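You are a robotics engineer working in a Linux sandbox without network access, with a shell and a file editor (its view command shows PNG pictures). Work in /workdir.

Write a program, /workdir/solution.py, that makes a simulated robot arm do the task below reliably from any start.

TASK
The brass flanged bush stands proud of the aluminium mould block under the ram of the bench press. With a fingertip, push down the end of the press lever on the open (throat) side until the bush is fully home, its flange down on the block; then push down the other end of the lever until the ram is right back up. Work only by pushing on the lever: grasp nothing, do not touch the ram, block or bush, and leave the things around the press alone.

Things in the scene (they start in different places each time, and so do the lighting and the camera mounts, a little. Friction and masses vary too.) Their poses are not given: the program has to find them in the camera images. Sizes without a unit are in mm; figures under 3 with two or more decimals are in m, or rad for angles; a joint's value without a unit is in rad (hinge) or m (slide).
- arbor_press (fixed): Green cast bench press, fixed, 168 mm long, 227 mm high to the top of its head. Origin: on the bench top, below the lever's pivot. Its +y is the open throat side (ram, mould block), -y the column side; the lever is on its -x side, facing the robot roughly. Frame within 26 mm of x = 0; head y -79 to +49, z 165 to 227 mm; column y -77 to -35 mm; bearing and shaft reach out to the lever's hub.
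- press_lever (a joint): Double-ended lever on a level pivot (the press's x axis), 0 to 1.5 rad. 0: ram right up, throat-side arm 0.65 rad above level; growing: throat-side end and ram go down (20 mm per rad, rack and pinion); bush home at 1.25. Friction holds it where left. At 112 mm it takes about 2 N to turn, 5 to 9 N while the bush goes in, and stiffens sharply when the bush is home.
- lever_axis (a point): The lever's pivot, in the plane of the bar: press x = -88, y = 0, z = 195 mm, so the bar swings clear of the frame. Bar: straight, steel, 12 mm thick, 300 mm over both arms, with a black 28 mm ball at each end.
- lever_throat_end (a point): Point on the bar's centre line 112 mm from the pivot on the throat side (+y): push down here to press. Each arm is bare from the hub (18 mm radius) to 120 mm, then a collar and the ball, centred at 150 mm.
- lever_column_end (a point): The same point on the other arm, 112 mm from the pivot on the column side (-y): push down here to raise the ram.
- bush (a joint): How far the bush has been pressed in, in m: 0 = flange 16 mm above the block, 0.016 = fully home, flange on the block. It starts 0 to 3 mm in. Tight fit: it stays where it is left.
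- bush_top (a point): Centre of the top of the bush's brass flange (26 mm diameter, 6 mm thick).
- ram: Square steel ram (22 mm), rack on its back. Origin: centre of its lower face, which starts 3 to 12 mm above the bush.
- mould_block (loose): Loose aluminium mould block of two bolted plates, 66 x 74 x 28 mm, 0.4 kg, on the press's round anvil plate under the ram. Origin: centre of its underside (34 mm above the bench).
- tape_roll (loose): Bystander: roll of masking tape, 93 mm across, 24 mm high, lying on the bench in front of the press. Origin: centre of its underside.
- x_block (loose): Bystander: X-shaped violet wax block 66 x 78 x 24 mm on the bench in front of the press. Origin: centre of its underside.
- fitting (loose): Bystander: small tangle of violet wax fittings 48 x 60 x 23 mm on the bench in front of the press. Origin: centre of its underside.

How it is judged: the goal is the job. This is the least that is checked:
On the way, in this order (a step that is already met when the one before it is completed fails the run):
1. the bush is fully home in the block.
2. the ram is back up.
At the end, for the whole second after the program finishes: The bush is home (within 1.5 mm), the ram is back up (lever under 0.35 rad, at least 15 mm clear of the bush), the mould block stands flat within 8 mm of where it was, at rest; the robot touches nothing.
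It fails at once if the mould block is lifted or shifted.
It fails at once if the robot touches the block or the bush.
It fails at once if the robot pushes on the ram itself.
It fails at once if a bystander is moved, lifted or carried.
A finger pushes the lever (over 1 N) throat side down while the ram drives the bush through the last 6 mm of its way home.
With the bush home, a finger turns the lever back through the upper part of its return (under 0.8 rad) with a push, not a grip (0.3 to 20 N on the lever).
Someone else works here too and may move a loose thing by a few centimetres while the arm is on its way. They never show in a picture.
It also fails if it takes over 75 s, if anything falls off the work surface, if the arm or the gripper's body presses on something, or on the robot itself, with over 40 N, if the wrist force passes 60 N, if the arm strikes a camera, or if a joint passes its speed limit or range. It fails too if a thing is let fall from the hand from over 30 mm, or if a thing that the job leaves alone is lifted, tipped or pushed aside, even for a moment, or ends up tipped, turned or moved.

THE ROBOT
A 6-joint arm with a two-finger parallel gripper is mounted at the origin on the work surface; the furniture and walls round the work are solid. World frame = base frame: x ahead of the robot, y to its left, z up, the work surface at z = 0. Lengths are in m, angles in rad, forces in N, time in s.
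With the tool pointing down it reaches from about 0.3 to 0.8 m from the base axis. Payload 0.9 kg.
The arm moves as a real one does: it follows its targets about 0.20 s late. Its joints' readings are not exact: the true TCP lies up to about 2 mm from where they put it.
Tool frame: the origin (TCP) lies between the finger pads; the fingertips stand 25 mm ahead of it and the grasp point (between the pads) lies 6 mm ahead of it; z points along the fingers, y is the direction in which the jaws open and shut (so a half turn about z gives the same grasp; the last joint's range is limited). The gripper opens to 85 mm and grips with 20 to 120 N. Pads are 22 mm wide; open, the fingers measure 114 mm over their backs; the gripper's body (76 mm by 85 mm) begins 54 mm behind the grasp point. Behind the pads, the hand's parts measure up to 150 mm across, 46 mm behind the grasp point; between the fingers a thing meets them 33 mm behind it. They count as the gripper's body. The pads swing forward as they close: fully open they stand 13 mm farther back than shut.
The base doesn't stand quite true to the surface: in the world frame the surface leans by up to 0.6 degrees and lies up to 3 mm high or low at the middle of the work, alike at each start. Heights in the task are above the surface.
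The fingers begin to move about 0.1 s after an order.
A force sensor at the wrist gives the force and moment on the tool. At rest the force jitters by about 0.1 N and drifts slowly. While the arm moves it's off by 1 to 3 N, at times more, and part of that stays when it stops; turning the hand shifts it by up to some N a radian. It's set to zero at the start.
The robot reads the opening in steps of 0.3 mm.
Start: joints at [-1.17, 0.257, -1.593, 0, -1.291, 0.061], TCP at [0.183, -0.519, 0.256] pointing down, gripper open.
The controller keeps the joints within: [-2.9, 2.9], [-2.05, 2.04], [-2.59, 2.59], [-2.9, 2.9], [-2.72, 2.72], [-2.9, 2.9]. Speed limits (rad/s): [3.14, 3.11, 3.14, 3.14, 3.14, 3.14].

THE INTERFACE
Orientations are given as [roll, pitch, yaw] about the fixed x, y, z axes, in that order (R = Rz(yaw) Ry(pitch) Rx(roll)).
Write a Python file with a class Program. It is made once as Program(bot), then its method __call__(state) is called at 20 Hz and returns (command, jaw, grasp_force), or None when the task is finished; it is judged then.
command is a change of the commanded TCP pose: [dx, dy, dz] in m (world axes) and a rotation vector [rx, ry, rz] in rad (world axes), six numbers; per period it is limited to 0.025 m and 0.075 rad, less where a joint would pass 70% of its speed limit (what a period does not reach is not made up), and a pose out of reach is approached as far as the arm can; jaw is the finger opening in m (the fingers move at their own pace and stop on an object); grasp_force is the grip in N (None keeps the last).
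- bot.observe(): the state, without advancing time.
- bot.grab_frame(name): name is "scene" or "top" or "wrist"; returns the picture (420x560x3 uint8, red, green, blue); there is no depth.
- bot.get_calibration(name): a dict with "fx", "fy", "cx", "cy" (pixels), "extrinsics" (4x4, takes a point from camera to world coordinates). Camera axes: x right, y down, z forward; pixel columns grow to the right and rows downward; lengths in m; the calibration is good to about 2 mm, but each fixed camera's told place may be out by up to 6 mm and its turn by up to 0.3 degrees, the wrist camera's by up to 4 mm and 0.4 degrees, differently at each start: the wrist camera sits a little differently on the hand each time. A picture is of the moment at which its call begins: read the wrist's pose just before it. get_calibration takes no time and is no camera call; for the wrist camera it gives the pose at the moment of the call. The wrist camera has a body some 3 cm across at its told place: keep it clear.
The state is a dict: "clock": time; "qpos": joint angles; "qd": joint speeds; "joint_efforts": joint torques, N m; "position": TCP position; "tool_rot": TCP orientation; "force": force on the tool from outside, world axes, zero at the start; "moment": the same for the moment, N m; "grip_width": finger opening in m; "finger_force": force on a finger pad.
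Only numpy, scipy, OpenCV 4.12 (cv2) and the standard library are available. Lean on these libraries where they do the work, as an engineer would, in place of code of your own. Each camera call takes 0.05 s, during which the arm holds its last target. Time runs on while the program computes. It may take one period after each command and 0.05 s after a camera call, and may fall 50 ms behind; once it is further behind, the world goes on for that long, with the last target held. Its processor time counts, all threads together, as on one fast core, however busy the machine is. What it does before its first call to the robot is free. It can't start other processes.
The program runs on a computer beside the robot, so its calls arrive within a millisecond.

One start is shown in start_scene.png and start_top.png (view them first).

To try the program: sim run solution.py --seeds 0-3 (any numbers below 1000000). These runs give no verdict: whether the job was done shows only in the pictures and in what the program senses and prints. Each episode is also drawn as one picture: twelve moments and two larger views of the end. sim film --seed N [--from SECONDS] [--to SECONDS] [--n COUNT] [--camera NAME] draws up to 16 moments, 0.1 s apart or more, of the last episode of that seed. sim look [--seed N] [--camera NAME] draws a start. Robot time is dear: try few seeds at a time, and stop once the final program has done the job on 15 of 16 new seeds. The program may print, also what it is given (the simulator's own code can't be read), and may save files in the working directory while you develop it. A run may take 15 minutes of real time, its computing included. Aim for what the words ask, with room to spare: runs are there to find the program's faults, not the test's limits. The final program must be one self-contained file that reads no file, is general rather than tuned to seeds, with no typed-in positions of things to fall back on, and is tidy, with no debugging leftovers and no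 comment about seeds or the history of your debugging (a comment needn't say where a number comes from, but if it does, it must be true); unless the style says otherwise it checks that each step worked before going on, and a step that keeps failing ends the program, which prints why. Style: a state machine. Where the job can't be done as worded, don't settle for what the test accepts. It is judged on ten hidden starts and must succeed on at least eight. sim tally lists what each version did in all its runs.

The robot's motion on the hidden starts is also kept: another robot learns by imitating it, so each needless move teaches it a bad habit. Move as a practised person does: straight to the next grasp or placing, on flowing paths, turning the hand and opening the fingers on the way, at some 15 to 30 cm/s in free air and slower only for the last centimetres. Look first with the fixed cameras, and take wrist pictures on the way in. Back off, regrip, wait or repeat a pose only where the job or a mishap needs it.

View /workdir/start_scene.png

View /workdir/start_top.png

```bash
cd /workdir; ls -la; sim --help; sim run --help; sim look --help; sim film --help; nproc; python3 -c "import matplotlib; print(1)"
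```

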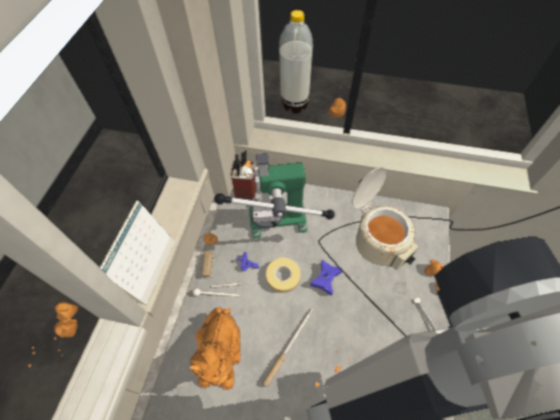

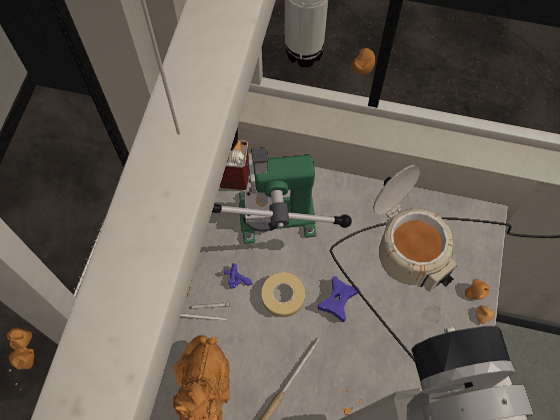

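```text
total 596
drwxr-xr-x  3 agent agent   4096 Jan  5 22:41 .
drwxr-xr-x 23 root  root    4096 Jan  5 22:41 ..
drwxr-xr-x  2 agent agent   4096 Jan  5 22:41 pics
-rw-r--r--  1 agent agent 274045 Jan  1  1970 start_scene.png
-rw-r--r--  1 agent agent 320629 Jan  1  1970 start_top.png
usage: sim [-h] {run,look,film,tally} ...

positional arguments:
  {run,look,film,tally}

options:
  -h, --help            show this help message and exit
usage: sim run [-h] [--seeds SEEDS] [--film] program

positional arguments:
  program

options:
  -h, --help     show this help message and exit
  --seeds SEEDS
  --film
usage: sim look [-h] [--seed SEED] [--camera CAMERA]

options:
  -h, --help       show this help message and exit
  --seed SEED
  --camera CAMERA
usage: sim film [-h] [--seed SEED] [--from START] [--to STOP] [--n N]
                [--camera CAMERA]

options:
  -h, --help       show this help message and exit
  --seed SEED
  --from START
  --to STOP
  --n N
  --camera CAMERA
4
Traceback (most recent call last):
  File "<string>", line 1, in <module>
    import matplotlib; print(1)
    ^^^^^^^^^^^^^^^^^
ModuleNotFoundError: No module named 'matplotlib'
```

```bash
cd /workdir; mkdir -p d; cat > probe.py <<'E'
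import numpy as np, cv2, pickle, glob
class Program:
    def __init__(s, bot): s.bot=bot
    def __call__(s, st):
        n=len(glob.glob('/workdir/d/s*.pkl'))
        o={'st':st}
        for c in ('scene','top','wrist'):
            o[c]=(s.bot.get_calibration(c), s.bot.grab_frame(c))
        pickle.dump(o,open('/workdir/d/s%03d.pkl'%n,'wb'))
        np.set_printoptions(precision=4,suppress=True)
        print(n)
        if n==0:
            print(st)
            for c in ('scene','top','wrist'): print(c,o[c][0])
        return None
E
time sim run probe.py --seeds 0-0; ls d pics
```

```text
seed 0: ran (1.45 s)
  peaks (forces smoothed over 0.04 s; joint_speed as a share of its limit): {'wrist_N': 0.03, 'joint_speed': 0.0}
  printed:
    0
    {'clock': 0.0, 'qpos': array([-1.1704,  0.2577, -1.594 ,  0.0001, -1.2911,  0.0606]), 'qd': array([ 0.0013, -0.0008, -0.0033, -0.0013, -0.0018, -0.0002]), 'joint_efforts': array([  0.0203, -26.3889,  12.839 ,  -0.5984,  -0.0189,   0.0094]), 'position': array([ 0.1832, -0.5183,  0.2557]), 'tool_rot': array([-3.1416,  0.0011, -1.231 ]), 'force': array([0., 0., 0.]), 'moment': array([-0.    , -0.0006,  0.0003]), 'finger_force': 0.0, 'grip_width': 0.085492}
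    scene {'fx': 373.06962312338385, 'fy': 373.06962312338385, 'cx': 284.2473629581387, 'cy': 210.54789065463623, 'extrinsics': array([[ 0.1342, -0.8555,  0.5001,  0.0085],
           [-0.9909, -0.1087,  0.0799,  0.1241],
           [-0.0141, -0.5062, -0.8623,  0.9518],
           [ 0.    ,  0.    ,  0.    ,  1.    ]])}
    top {'fx': 659.1579816371154, 'fy': 659.1579816371154, 'cx': 282.41573239548836, 'cy': 225.75642746303367, 'extrinsics': array([[ 0.1944, -0.8936,  0.4045, -0.0366],
           [-0.9809, -0.18  ,  0.0738,  0.1295],
           [ 0.0068, -0.4112, -0.9115,  1.3667],
           [ 0.    ,  0.    ,  0.    ,  1.    ]])}
    wrist {'fx': 320.82190541639153, 'fy': 320.82190541639153, 'cx': 273.93365099096667, 'cy': 204.24079668435988, 'extrinsics': array([[-0.943 , -0.3187, -0.0955,  0.2117],
           [-0.3327,  0.9039,  0.2689, -0.5855],
           [ 0.0006,  0.2853, -0.9584,  0.3738],
           [ 0.    ,  0.    ,  0.    ,  1.    ]])}
1 run
d:
s000.pkl

pics:

real	0m5.676s
user	0m0.029s
sys	0m0.004s
```

```bash
cd /workdir; sim run probe.py --seeds 1-11 | grep -v peaks | tr '\n' ' '; ls d; cat > mont.py <<'E'
import pickle,glob,cv2,numpy as np
fs=sorted(glob.glob('d/s*.pkl'))
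for c in('scene','top'):
    ims=[cv2.resize(pickle.load(open(f,'rb'))[c][1][100:300,160:400,::-1],None,fx=2,fy=2,interpolation=cv2.INTER_CUBIC) for f in fs[:12]]
    while len(ims)%4: ims.append(ims[0]*0)
    cv2.imwrite('d/m_%s.png'%c,np.vstack([np.hstack(ims[i:i+4]) for i in range(0,len(ims),4)]))
cv2.imwrite('d/w.png',pickle.load(open(fs[0],'rb'))['wrist'][1][...,::-1])
E
python3 mont.py
```

View /workdir/d/m_scene.png

View /workdir/d/m_top.png

View /workdir/d/w.png

```text
seed 1: ran (1.45 s)   printed:     1 seed 2: ran (1.45 s)   printed:     1 seed 3: ran (1.45 s)   printed:     1 seed 4: ran (1.45 s)   printed:     1 seed 5: ran (1.45 s)   printed:     2 seed 6: ran (1.45 s)   printed:     2 seed 7: ran (1.45 s)   printed:     2 seed 8: ran (1.45 s)   printed:     2 seed 9: ran (1.45 s)   printed:     3 seed 10: ran (1.45 s)   printed:     3 seed 11: ran (1.45 s)   printed:     3 11 run s000.pkl
s001.pkl
s002.pkl
s003.pkl
```

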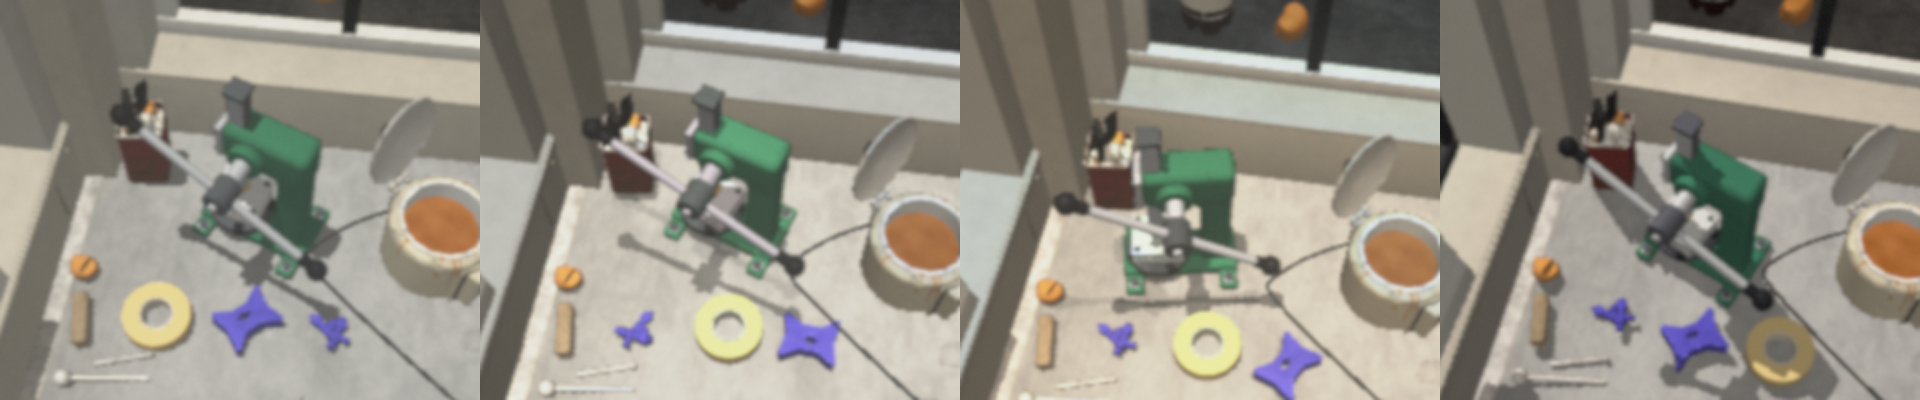

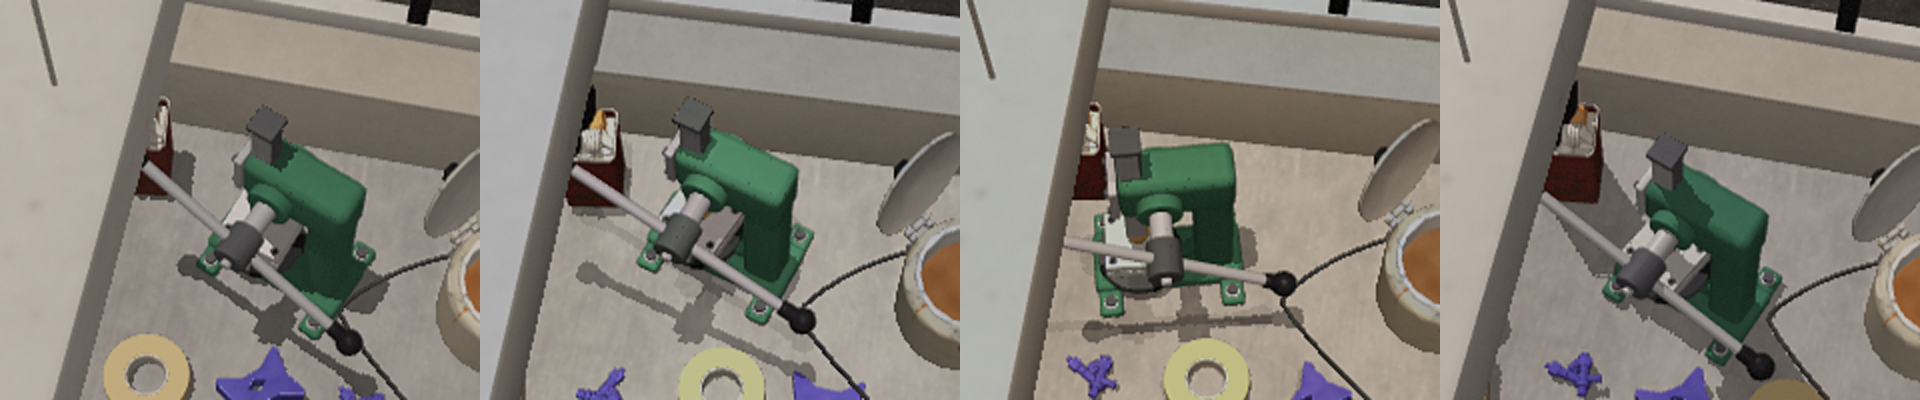

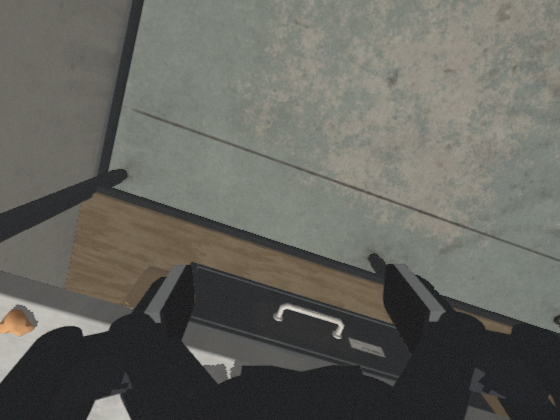

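```bash
cd /workdir; sed -i "s|n=len(glob.glob('/workdir/d/s\*.pkl'))|n=100+int(s.bot.get_calibration('scene')['extrinsics'][2][3]*1e9)%100000|" probe.py; sim run probe.py --seeds 12-23 | grep -v peaks | tr '\n' ' '; sed -i 's/fs\[:12\]/fs[4:16]/' mont.py; python3 mont.py
cat > tri.py <<'E'
import pickle,numpy as np,cv2
o=pickle.load(open('d/s000.pkl','rb'))
cv2.imwrite('d/big.png',np.hstack([cv2.resize(o[c][1][...,::-1],None,fx=1.75,fy=1.75,interpolation=cv2.INTER_CUBIC) for c in('scene','top')]))
E
python3 tri.py
```

View /workdir/d/m_scene.png

View /workdir/d/m_top.png

View /workdir/d/big.png

```text
seed 12: ran (1.45 s)   printed:     54671 seed 13: ran (1.45 s)   printed:     74559 seed 14: ran (1.45 s)   printed:     5202 seed 15: ran (1.45 s)   printed:     78900 seed 16: ran (1.45 s)   printed:     60933 seed 17: ran (1.45 s)   printed:     47297 seed 18: ran (1.45 s)   printed:     46381 seed 19: ran (1.45 s)   printed:     85585 seed 20: ran (1.45 s)   printed:     50374 seed 21: ran (1.45 s)   printed:     27758 seed 22: ran (1.45 s)   printed:     57909 seed 23: ran (1.45 s)   printed:     92764 12 run
```

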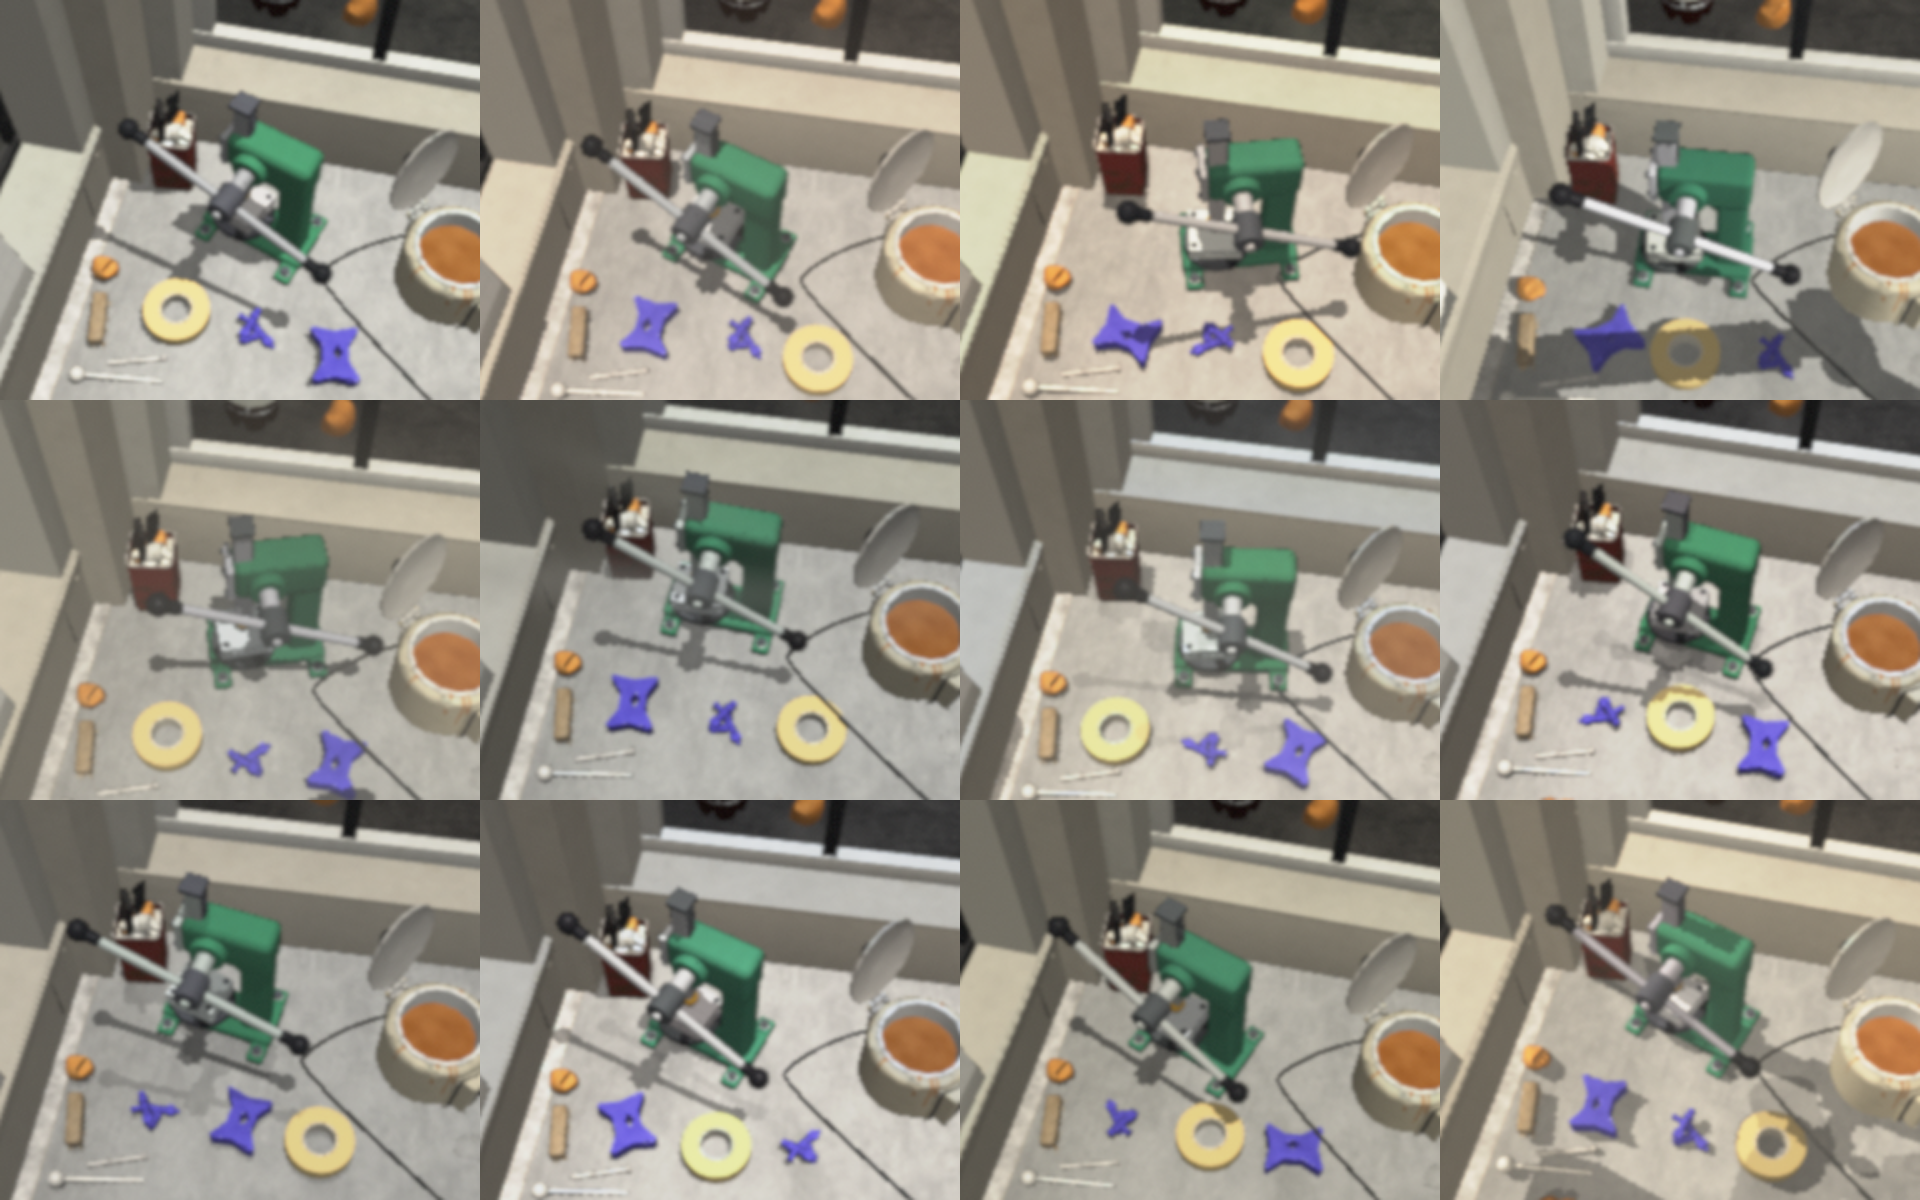

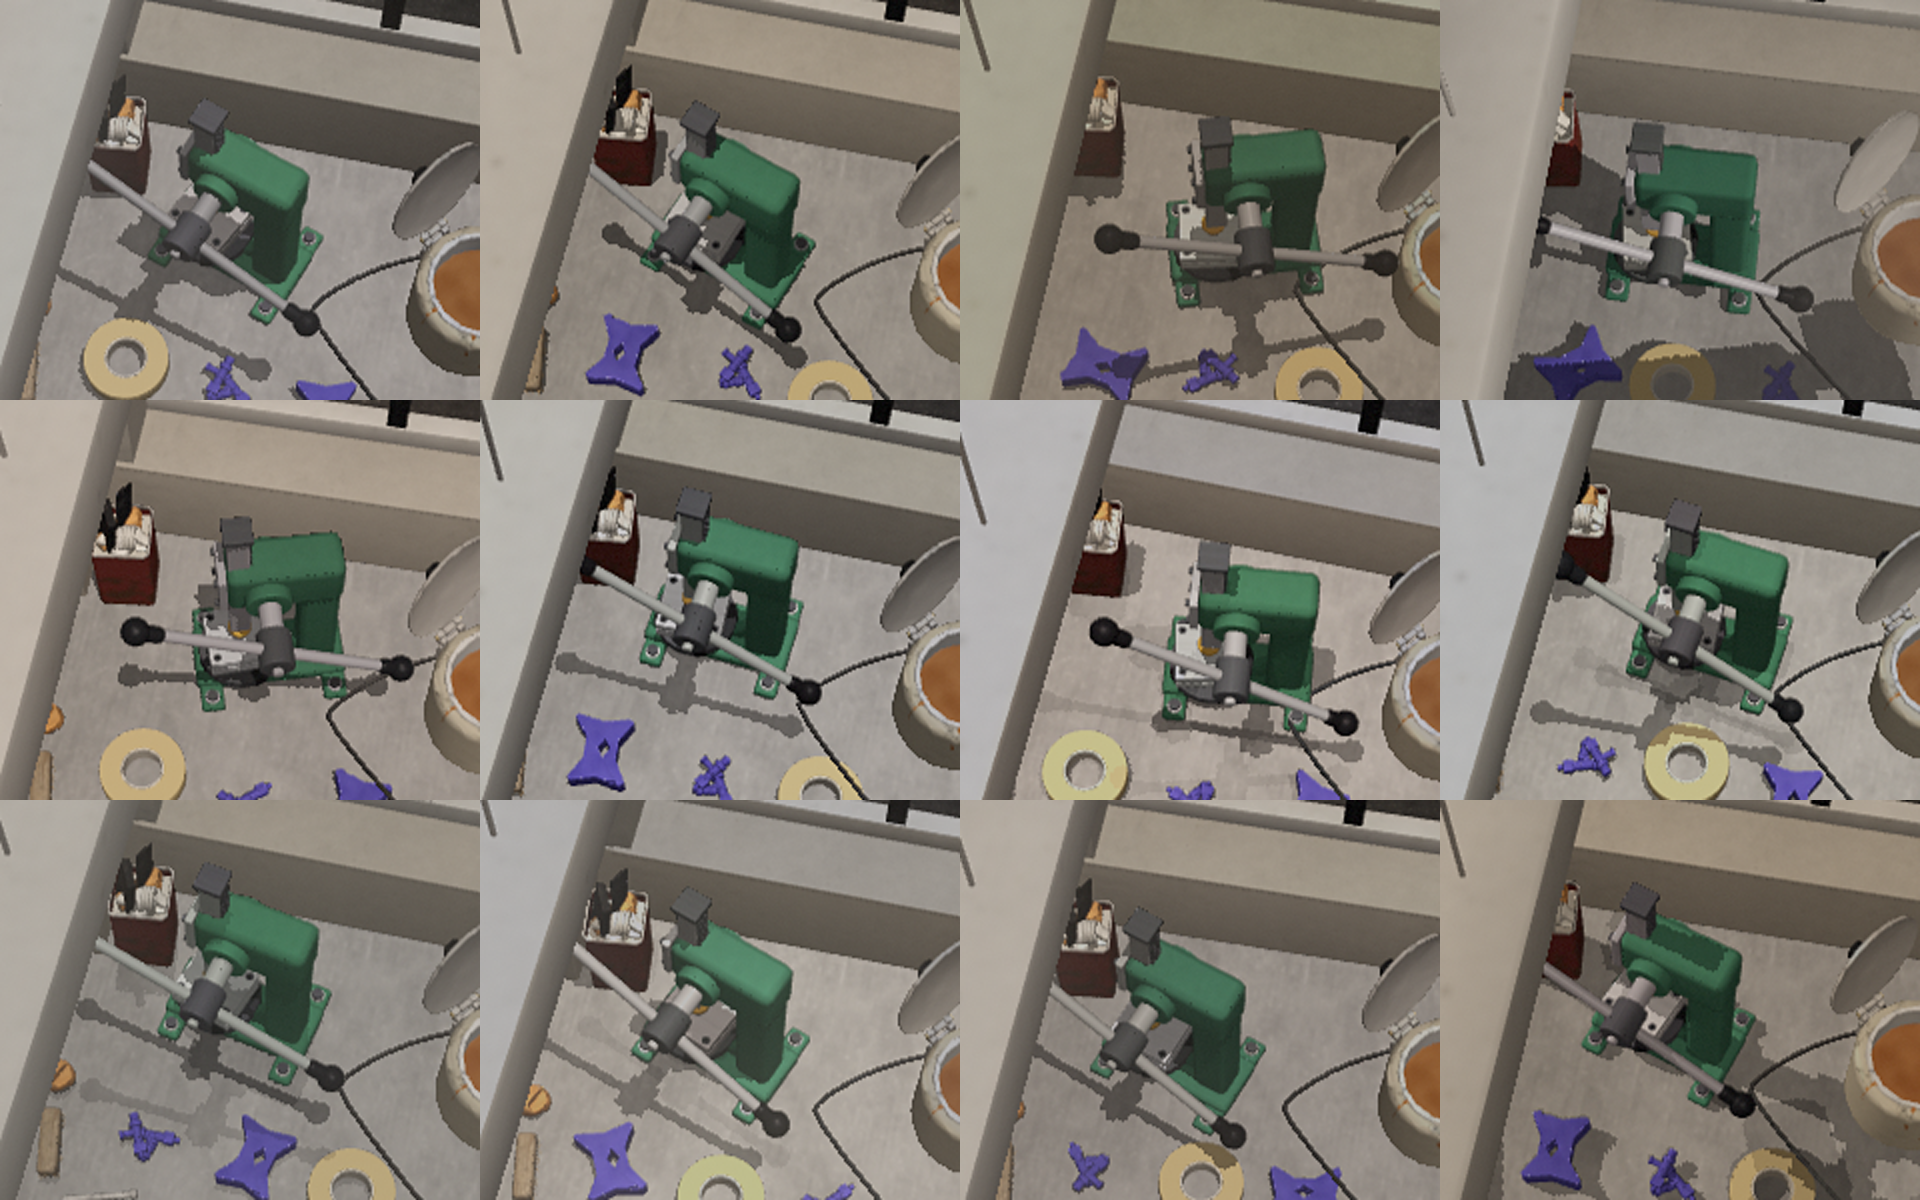

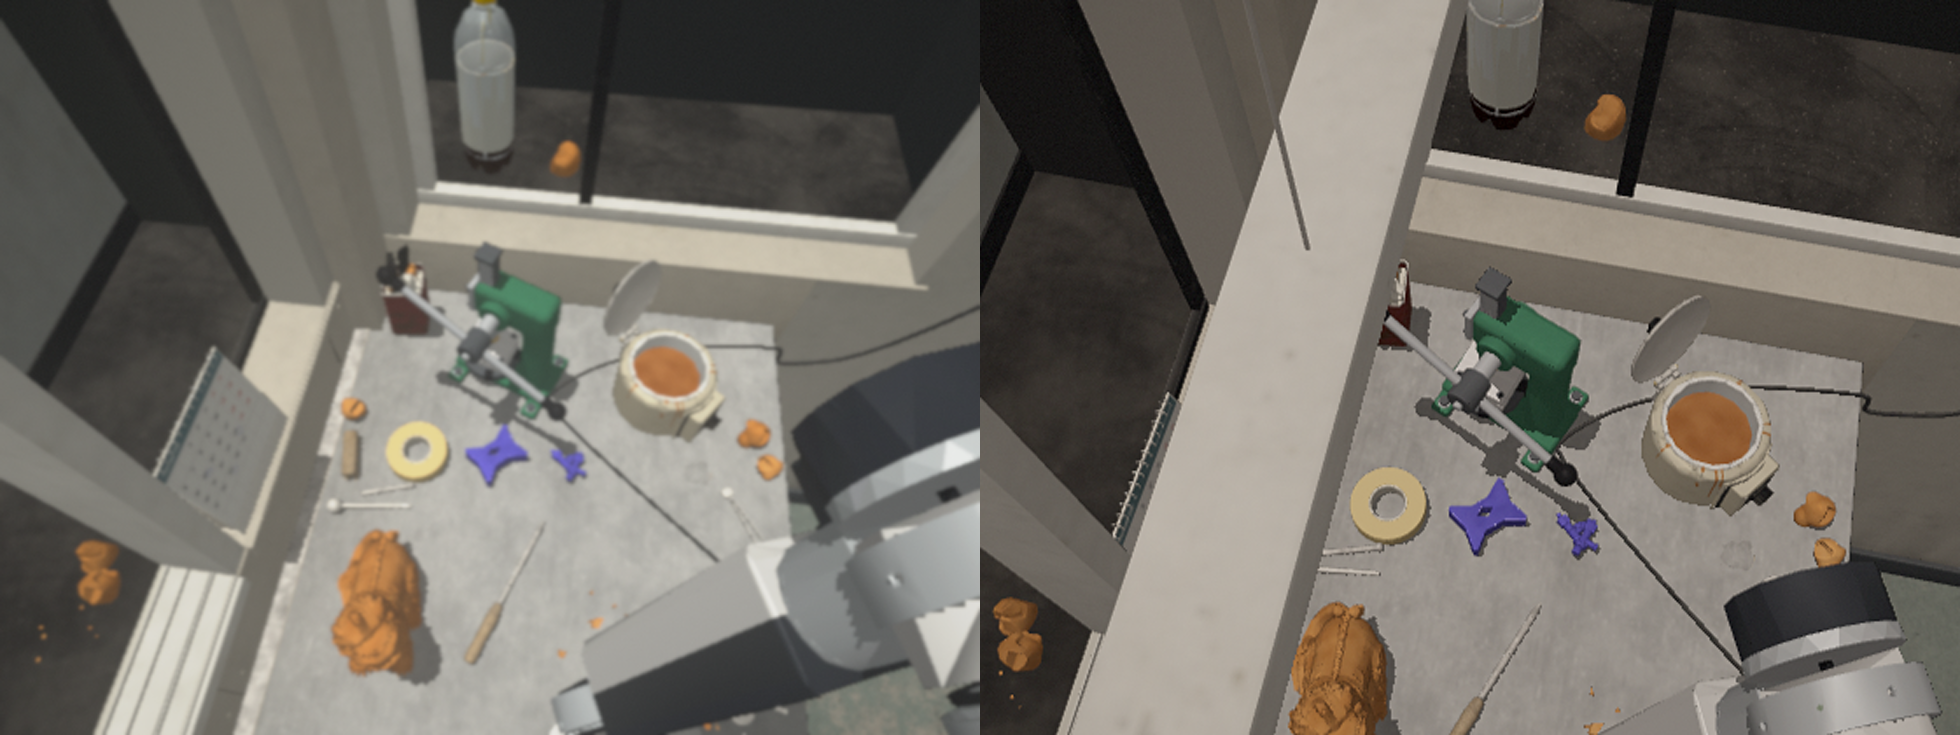

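```bash
cd /workdir; cat > vis.py <<'E'
import cv2
import numpy as np
from scipy.ndimage import map_coordinates
from scipy.optimize import least_squares

PIVOT_HEIGHT = 0.195
BALL_ARM = 0.150
BALL_RADIUS = 0.014
LEVEL_ANGLE = 0.65
FRAME_X = 0.088

class View:
    def __init__(self, cal, image):
        self.image = image
        self.focal = np.array([cal["fx"], cal["fy"]])
        self.centre = np.array([cal["cx"], cal["cy"]])
        pose = np.array(cal["extrinsics"])
        self.rot, self.origin = pose[:3, :3], pose[:3, 3]
    def project(self, points):
        local = (points - self.origin) @ self.rot
        return local[..., :2] / local[..., 2:] * self.focal + self.centre
    def ray(self, pixel):
        return self.rot @ np.append((np.array(pixel) - self.centre) / self.focal, 1.0)
    def at_height(self, pixel, z):
        ray = self.ray(pixel)
        return self.origin + ray * (z - self.origin[2]) / ray[2]
    def scale(self, point):
        return self.focal[0] / ((point - self.origin) @ self.rot[:, 2])

def green_mask(image):
    r, g, b = cv2.split(image.astype(np.float32))
    mask = ((g > 1.2 * r + 4) & (g > 1.07 * b + 2)).astype(np.uint8)
    n, lab, stats, cen = cv2.connectedComponentsWithStats(mask)
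    if n < 2: return None, None
    k = 1 + np.argmax(stats[1:, 4])
    return mask.astype(np.float32), cen[k]

def dark_spots(image, radius):
    light = np.log(image.max(axis=2).astype(np.float32) + 15)
    return cv2.GaussianBlur(light, (0, 0), 1.3*radius) - cv2.GaussianBlur(light, (0, 0), 0.55*radius)

def sample(img, px):
    px = px.astype(np.float32)
    return cv2.remap(img, px, None, cv2.INTER_LINEAR)

GREEN = np.array([(FRAME_X + x, y, 0.032) for x in (-0.017, 0.017) for y in (-0.07, -0.035, 0.0)] +
                 [(FRAME_X - 0.024, y, z) for y in (-0.07, -0.042) for z in (-0.01, -0.06)])
NOT_GREEN = np.array([(FRAME_X + 0.036, y, 0.032) for y in (-0.07, -0.035, 0.0)] + [(0.03,0,0),(FRAME_X,0.03,0.06)])

def model(yaw, angle):
    s = LEVEL_ANGLE - angle
    ball = BALL_ARM * np.array([0, np.cos(s), np.sin(s)])
    c, n = np.cos(yaw), np.sin(yaw)
    return np.vstack([ball, -ball, np.zeros(3), GREEN, NOT_GREEN]) @ np.array([[c, n, 0], [-n, c, 0], [0, 0, 1]])

def locate(views):
    masks = [green_mask(v.image) for v in views]
    frame = np.mean([v.at_height(m[1], 0.17) for v, m in zip(views, masks)], axis=0)
    frame[2] = PIVOT_HEIGHT
    maps = [(dark_spots(v.image, BALL_RADIUS * v.scale(frame)), cv2.GaussianBlur(m[0], (0, 0), 1.5)) for v, m in zip(views, masks)]
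    w = np.r_[np.ones(len(GREEN)), -np.ones(len(NOT_GREEN))] / len(GREEN)
    def search(centre_of, reach, yaws, angles):
        g = np.linspace(-reach, reach, 11)
        shifts = np.array([(x, y, 0) for x in g for y in g])
        pivots = np.array([centre_of(y) + shifts for y in yaws for a in angles])
        pts = (pivots[:, :, None] + np.array([model(y, a) for y in yaws for a in angles])[:, None])
        pts = pts.reshape(-1, pts.shape[2], 3)
        score = 0
        for v, (dark, green) in zip(views, maps):
            px = v.project(pts)
            score = score + np.tanh(sample(dark, px[:, :3]).clip(0)/0.4).sum(1)*0.5 + sample(green, px[:, 3:]) @ w
        k = np.argmax(score)
        i, j, _ = np.unravel_index(k, (len(yaws), len(angles), len(shifts)))
        return pivots.reshape(-1, 3)[k], yaws[i], angles[j], score[k]
    def guess(y):
        c, n = np.cos(y), np.sin(y)
        return frame - np.array([0.075*c + 0.035*n, 0.075*n - 0.035*c, 0])
    b = np.arctan2(frame[1], frame[0])
    p, y, a, s = search(guess, 0.03, b + np.linspace(-1, 1, 41), np.linspace(0, 0.4, 4))
    off = p - guess(y)
    p, y, a, s = search(lambda _: p, 0.008, y + np.linspace(-.08, .08, 11), a + np.linspace(-.12, .12, 7))
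    return p, y, a, s, off
E
cat > t1.py <<'E'
from vis import *
import pickle,glob,time
np.set_printoptions(precision=3,suppress=True)
ims=[]
for f in sorted(glob.glob('d/s*.pkl')):
    o=pickle.load(open(f,'rb')); V=[View(*o[c]) for c in('scene','top')]
    t=time.process_time(); p,y,a,s,off=locate(V); print(f,p,'%.3f %.2f %.2f'%(y,a,s),off,'%.2f'%(time.process_time()-t))
    v=V[0]; im=cv2.resize(v.image[100:300,160:400,::-1],None,fx=2,fy=2,interpolation=cv2.INTER_CUBIC)
    for q in v.project(p+model(y,a)): cv2.circle(im,tuple(np.round((q-[160,100])*2+.5).astype(int).tolist()),2,(0,0,255),-1)
    ims.append(im[50:330])
cv2.imwrite('d/o.png',np.vstack([np.hstack(ims[i:i+4]) for i in range(0,16,4)]))
o=pickle.load(open('d/s000.pkl','rb')); S,T=[View(*o[c]) for c in('scene','top')]
def tri(a,b):
    r1=S.ray(np.array(a)/1.75);r2=T.ray((np.array(b)-[980,0])/1.75)
    t=np.linalg.lstsq(np.c_[r1,-r2],T.origin-S.origin,rcond=None)[0]; return S.origin+r1*t[0],T.origin+r2*t[1]
print('lid',tri((655,262),(1703,297)),'ram',tri((488,252),(1493,282)),'cal',tri((215,348),(1170,396)),'sill',tri((586,203),(1625,195)))
for q in[(355,330),(245,720),(773,325),(790,520),(440,290)]: print(q,S.at_height(np.array(q)/1.75,0))
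E
python3 t1.py
```

View /workdir/d/o.png

```text
d/s000.pkl [0.476 0.225 0.195] -0.318 0.04 3.44 [-0.006  0.     0.   ] 0.11
d/s001.pkl [0.486 0.245 0.195] -0.254 0.09 3.28 [-0.012  0.     0.   ] 0.09
d/s002.pkl [0.461 0.234 0.195] 0.328 -0.08 2.99 [-0.018 -0.012  0.   ] 0.09
d/s003.pkl [0.439 0.244 0.195] -0.296 0.13 3.71 [-0.006  0.     0.   ] 0.09
d/s27758.pkl [0.486 0.254 0.195] -0.243 0.13 3.09 [-0.012  0.     0.   ] 0.09
d/s46381.pkl [0.461 0.264 0.195] -0.259 0.00 3.33 [-0.006  0.     0.   ] 0.09
d/s47297.pkl [0.463 0.174 0.195] 0.309 0.17 3.13 [-0.024 -0.006  0.   ] 0.09
d/s50374.pkl [0.455 0.216 0.195] 0.004 0.27 3.41 [-0.012  0.     0.   ] 0.09
d/s5202.pkl [0.486 0.191 0.195] 0.308 0.13 3.45 [-0.024 -0.006  0.   ] 0.09
d/s54671.pkl [0.486 0.233 0.195] 0.006 -0.04 3.63 [-0.024 -0.006  0.   ] 0.09
d/s57909.pkl [0.453 0.179 0.195] 0.170 -0.04 3.21 [-0.024 -0.006  0.   ] 0.09
d/s60933.pkl [0.466 0.22  0.195] -0.049 -0.08 3.70 [-0.006  0.     0.   ] 0.09
d/s74559.pkl [0.485 0.263 0.195] -0.095 0.13 3.49 [-0.012  0.     0.   ] 0.09
d/s78900.pkl [0.475 0.274 0.195] -0.253 -0.04 3.10 [-0.024 -0.006  0.   ] 0.09
d/s85585.pkl [0.46  0.288 0.195] -0.272 -0.04 3.39 [0.    0.006 0.   ] 0.09
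d/s92764.pkl [0.478 0.252 0.195] -0.238 0.09 3.45 [-0.006  0.     0.   ] 0.09
lid (array([ 0.658, -0.013,  0.195]), array([ 0.658, -0.012,  0.195])) ram (array([0.594, 0.226, 0.258]), array([0.594, 0.226, 0.258])) cal (array([0.369, 0.518, 0.306]), array([0.373, 0.515, 0.306])) sill (array([0.815, 0.095, 0.144]), array([0.815, 0.096, 0.144]))
(355, 330) [0.607 0.471 0.   ]
(245, 720) [-0.002  0.465 -0.   ]
(773, 325) [ 0.708 -0.253  0.   ]
(790, 520) [ 0.358 -0.252  0.   ]
(440, 290) [0.712 0.338 0.   ]
```

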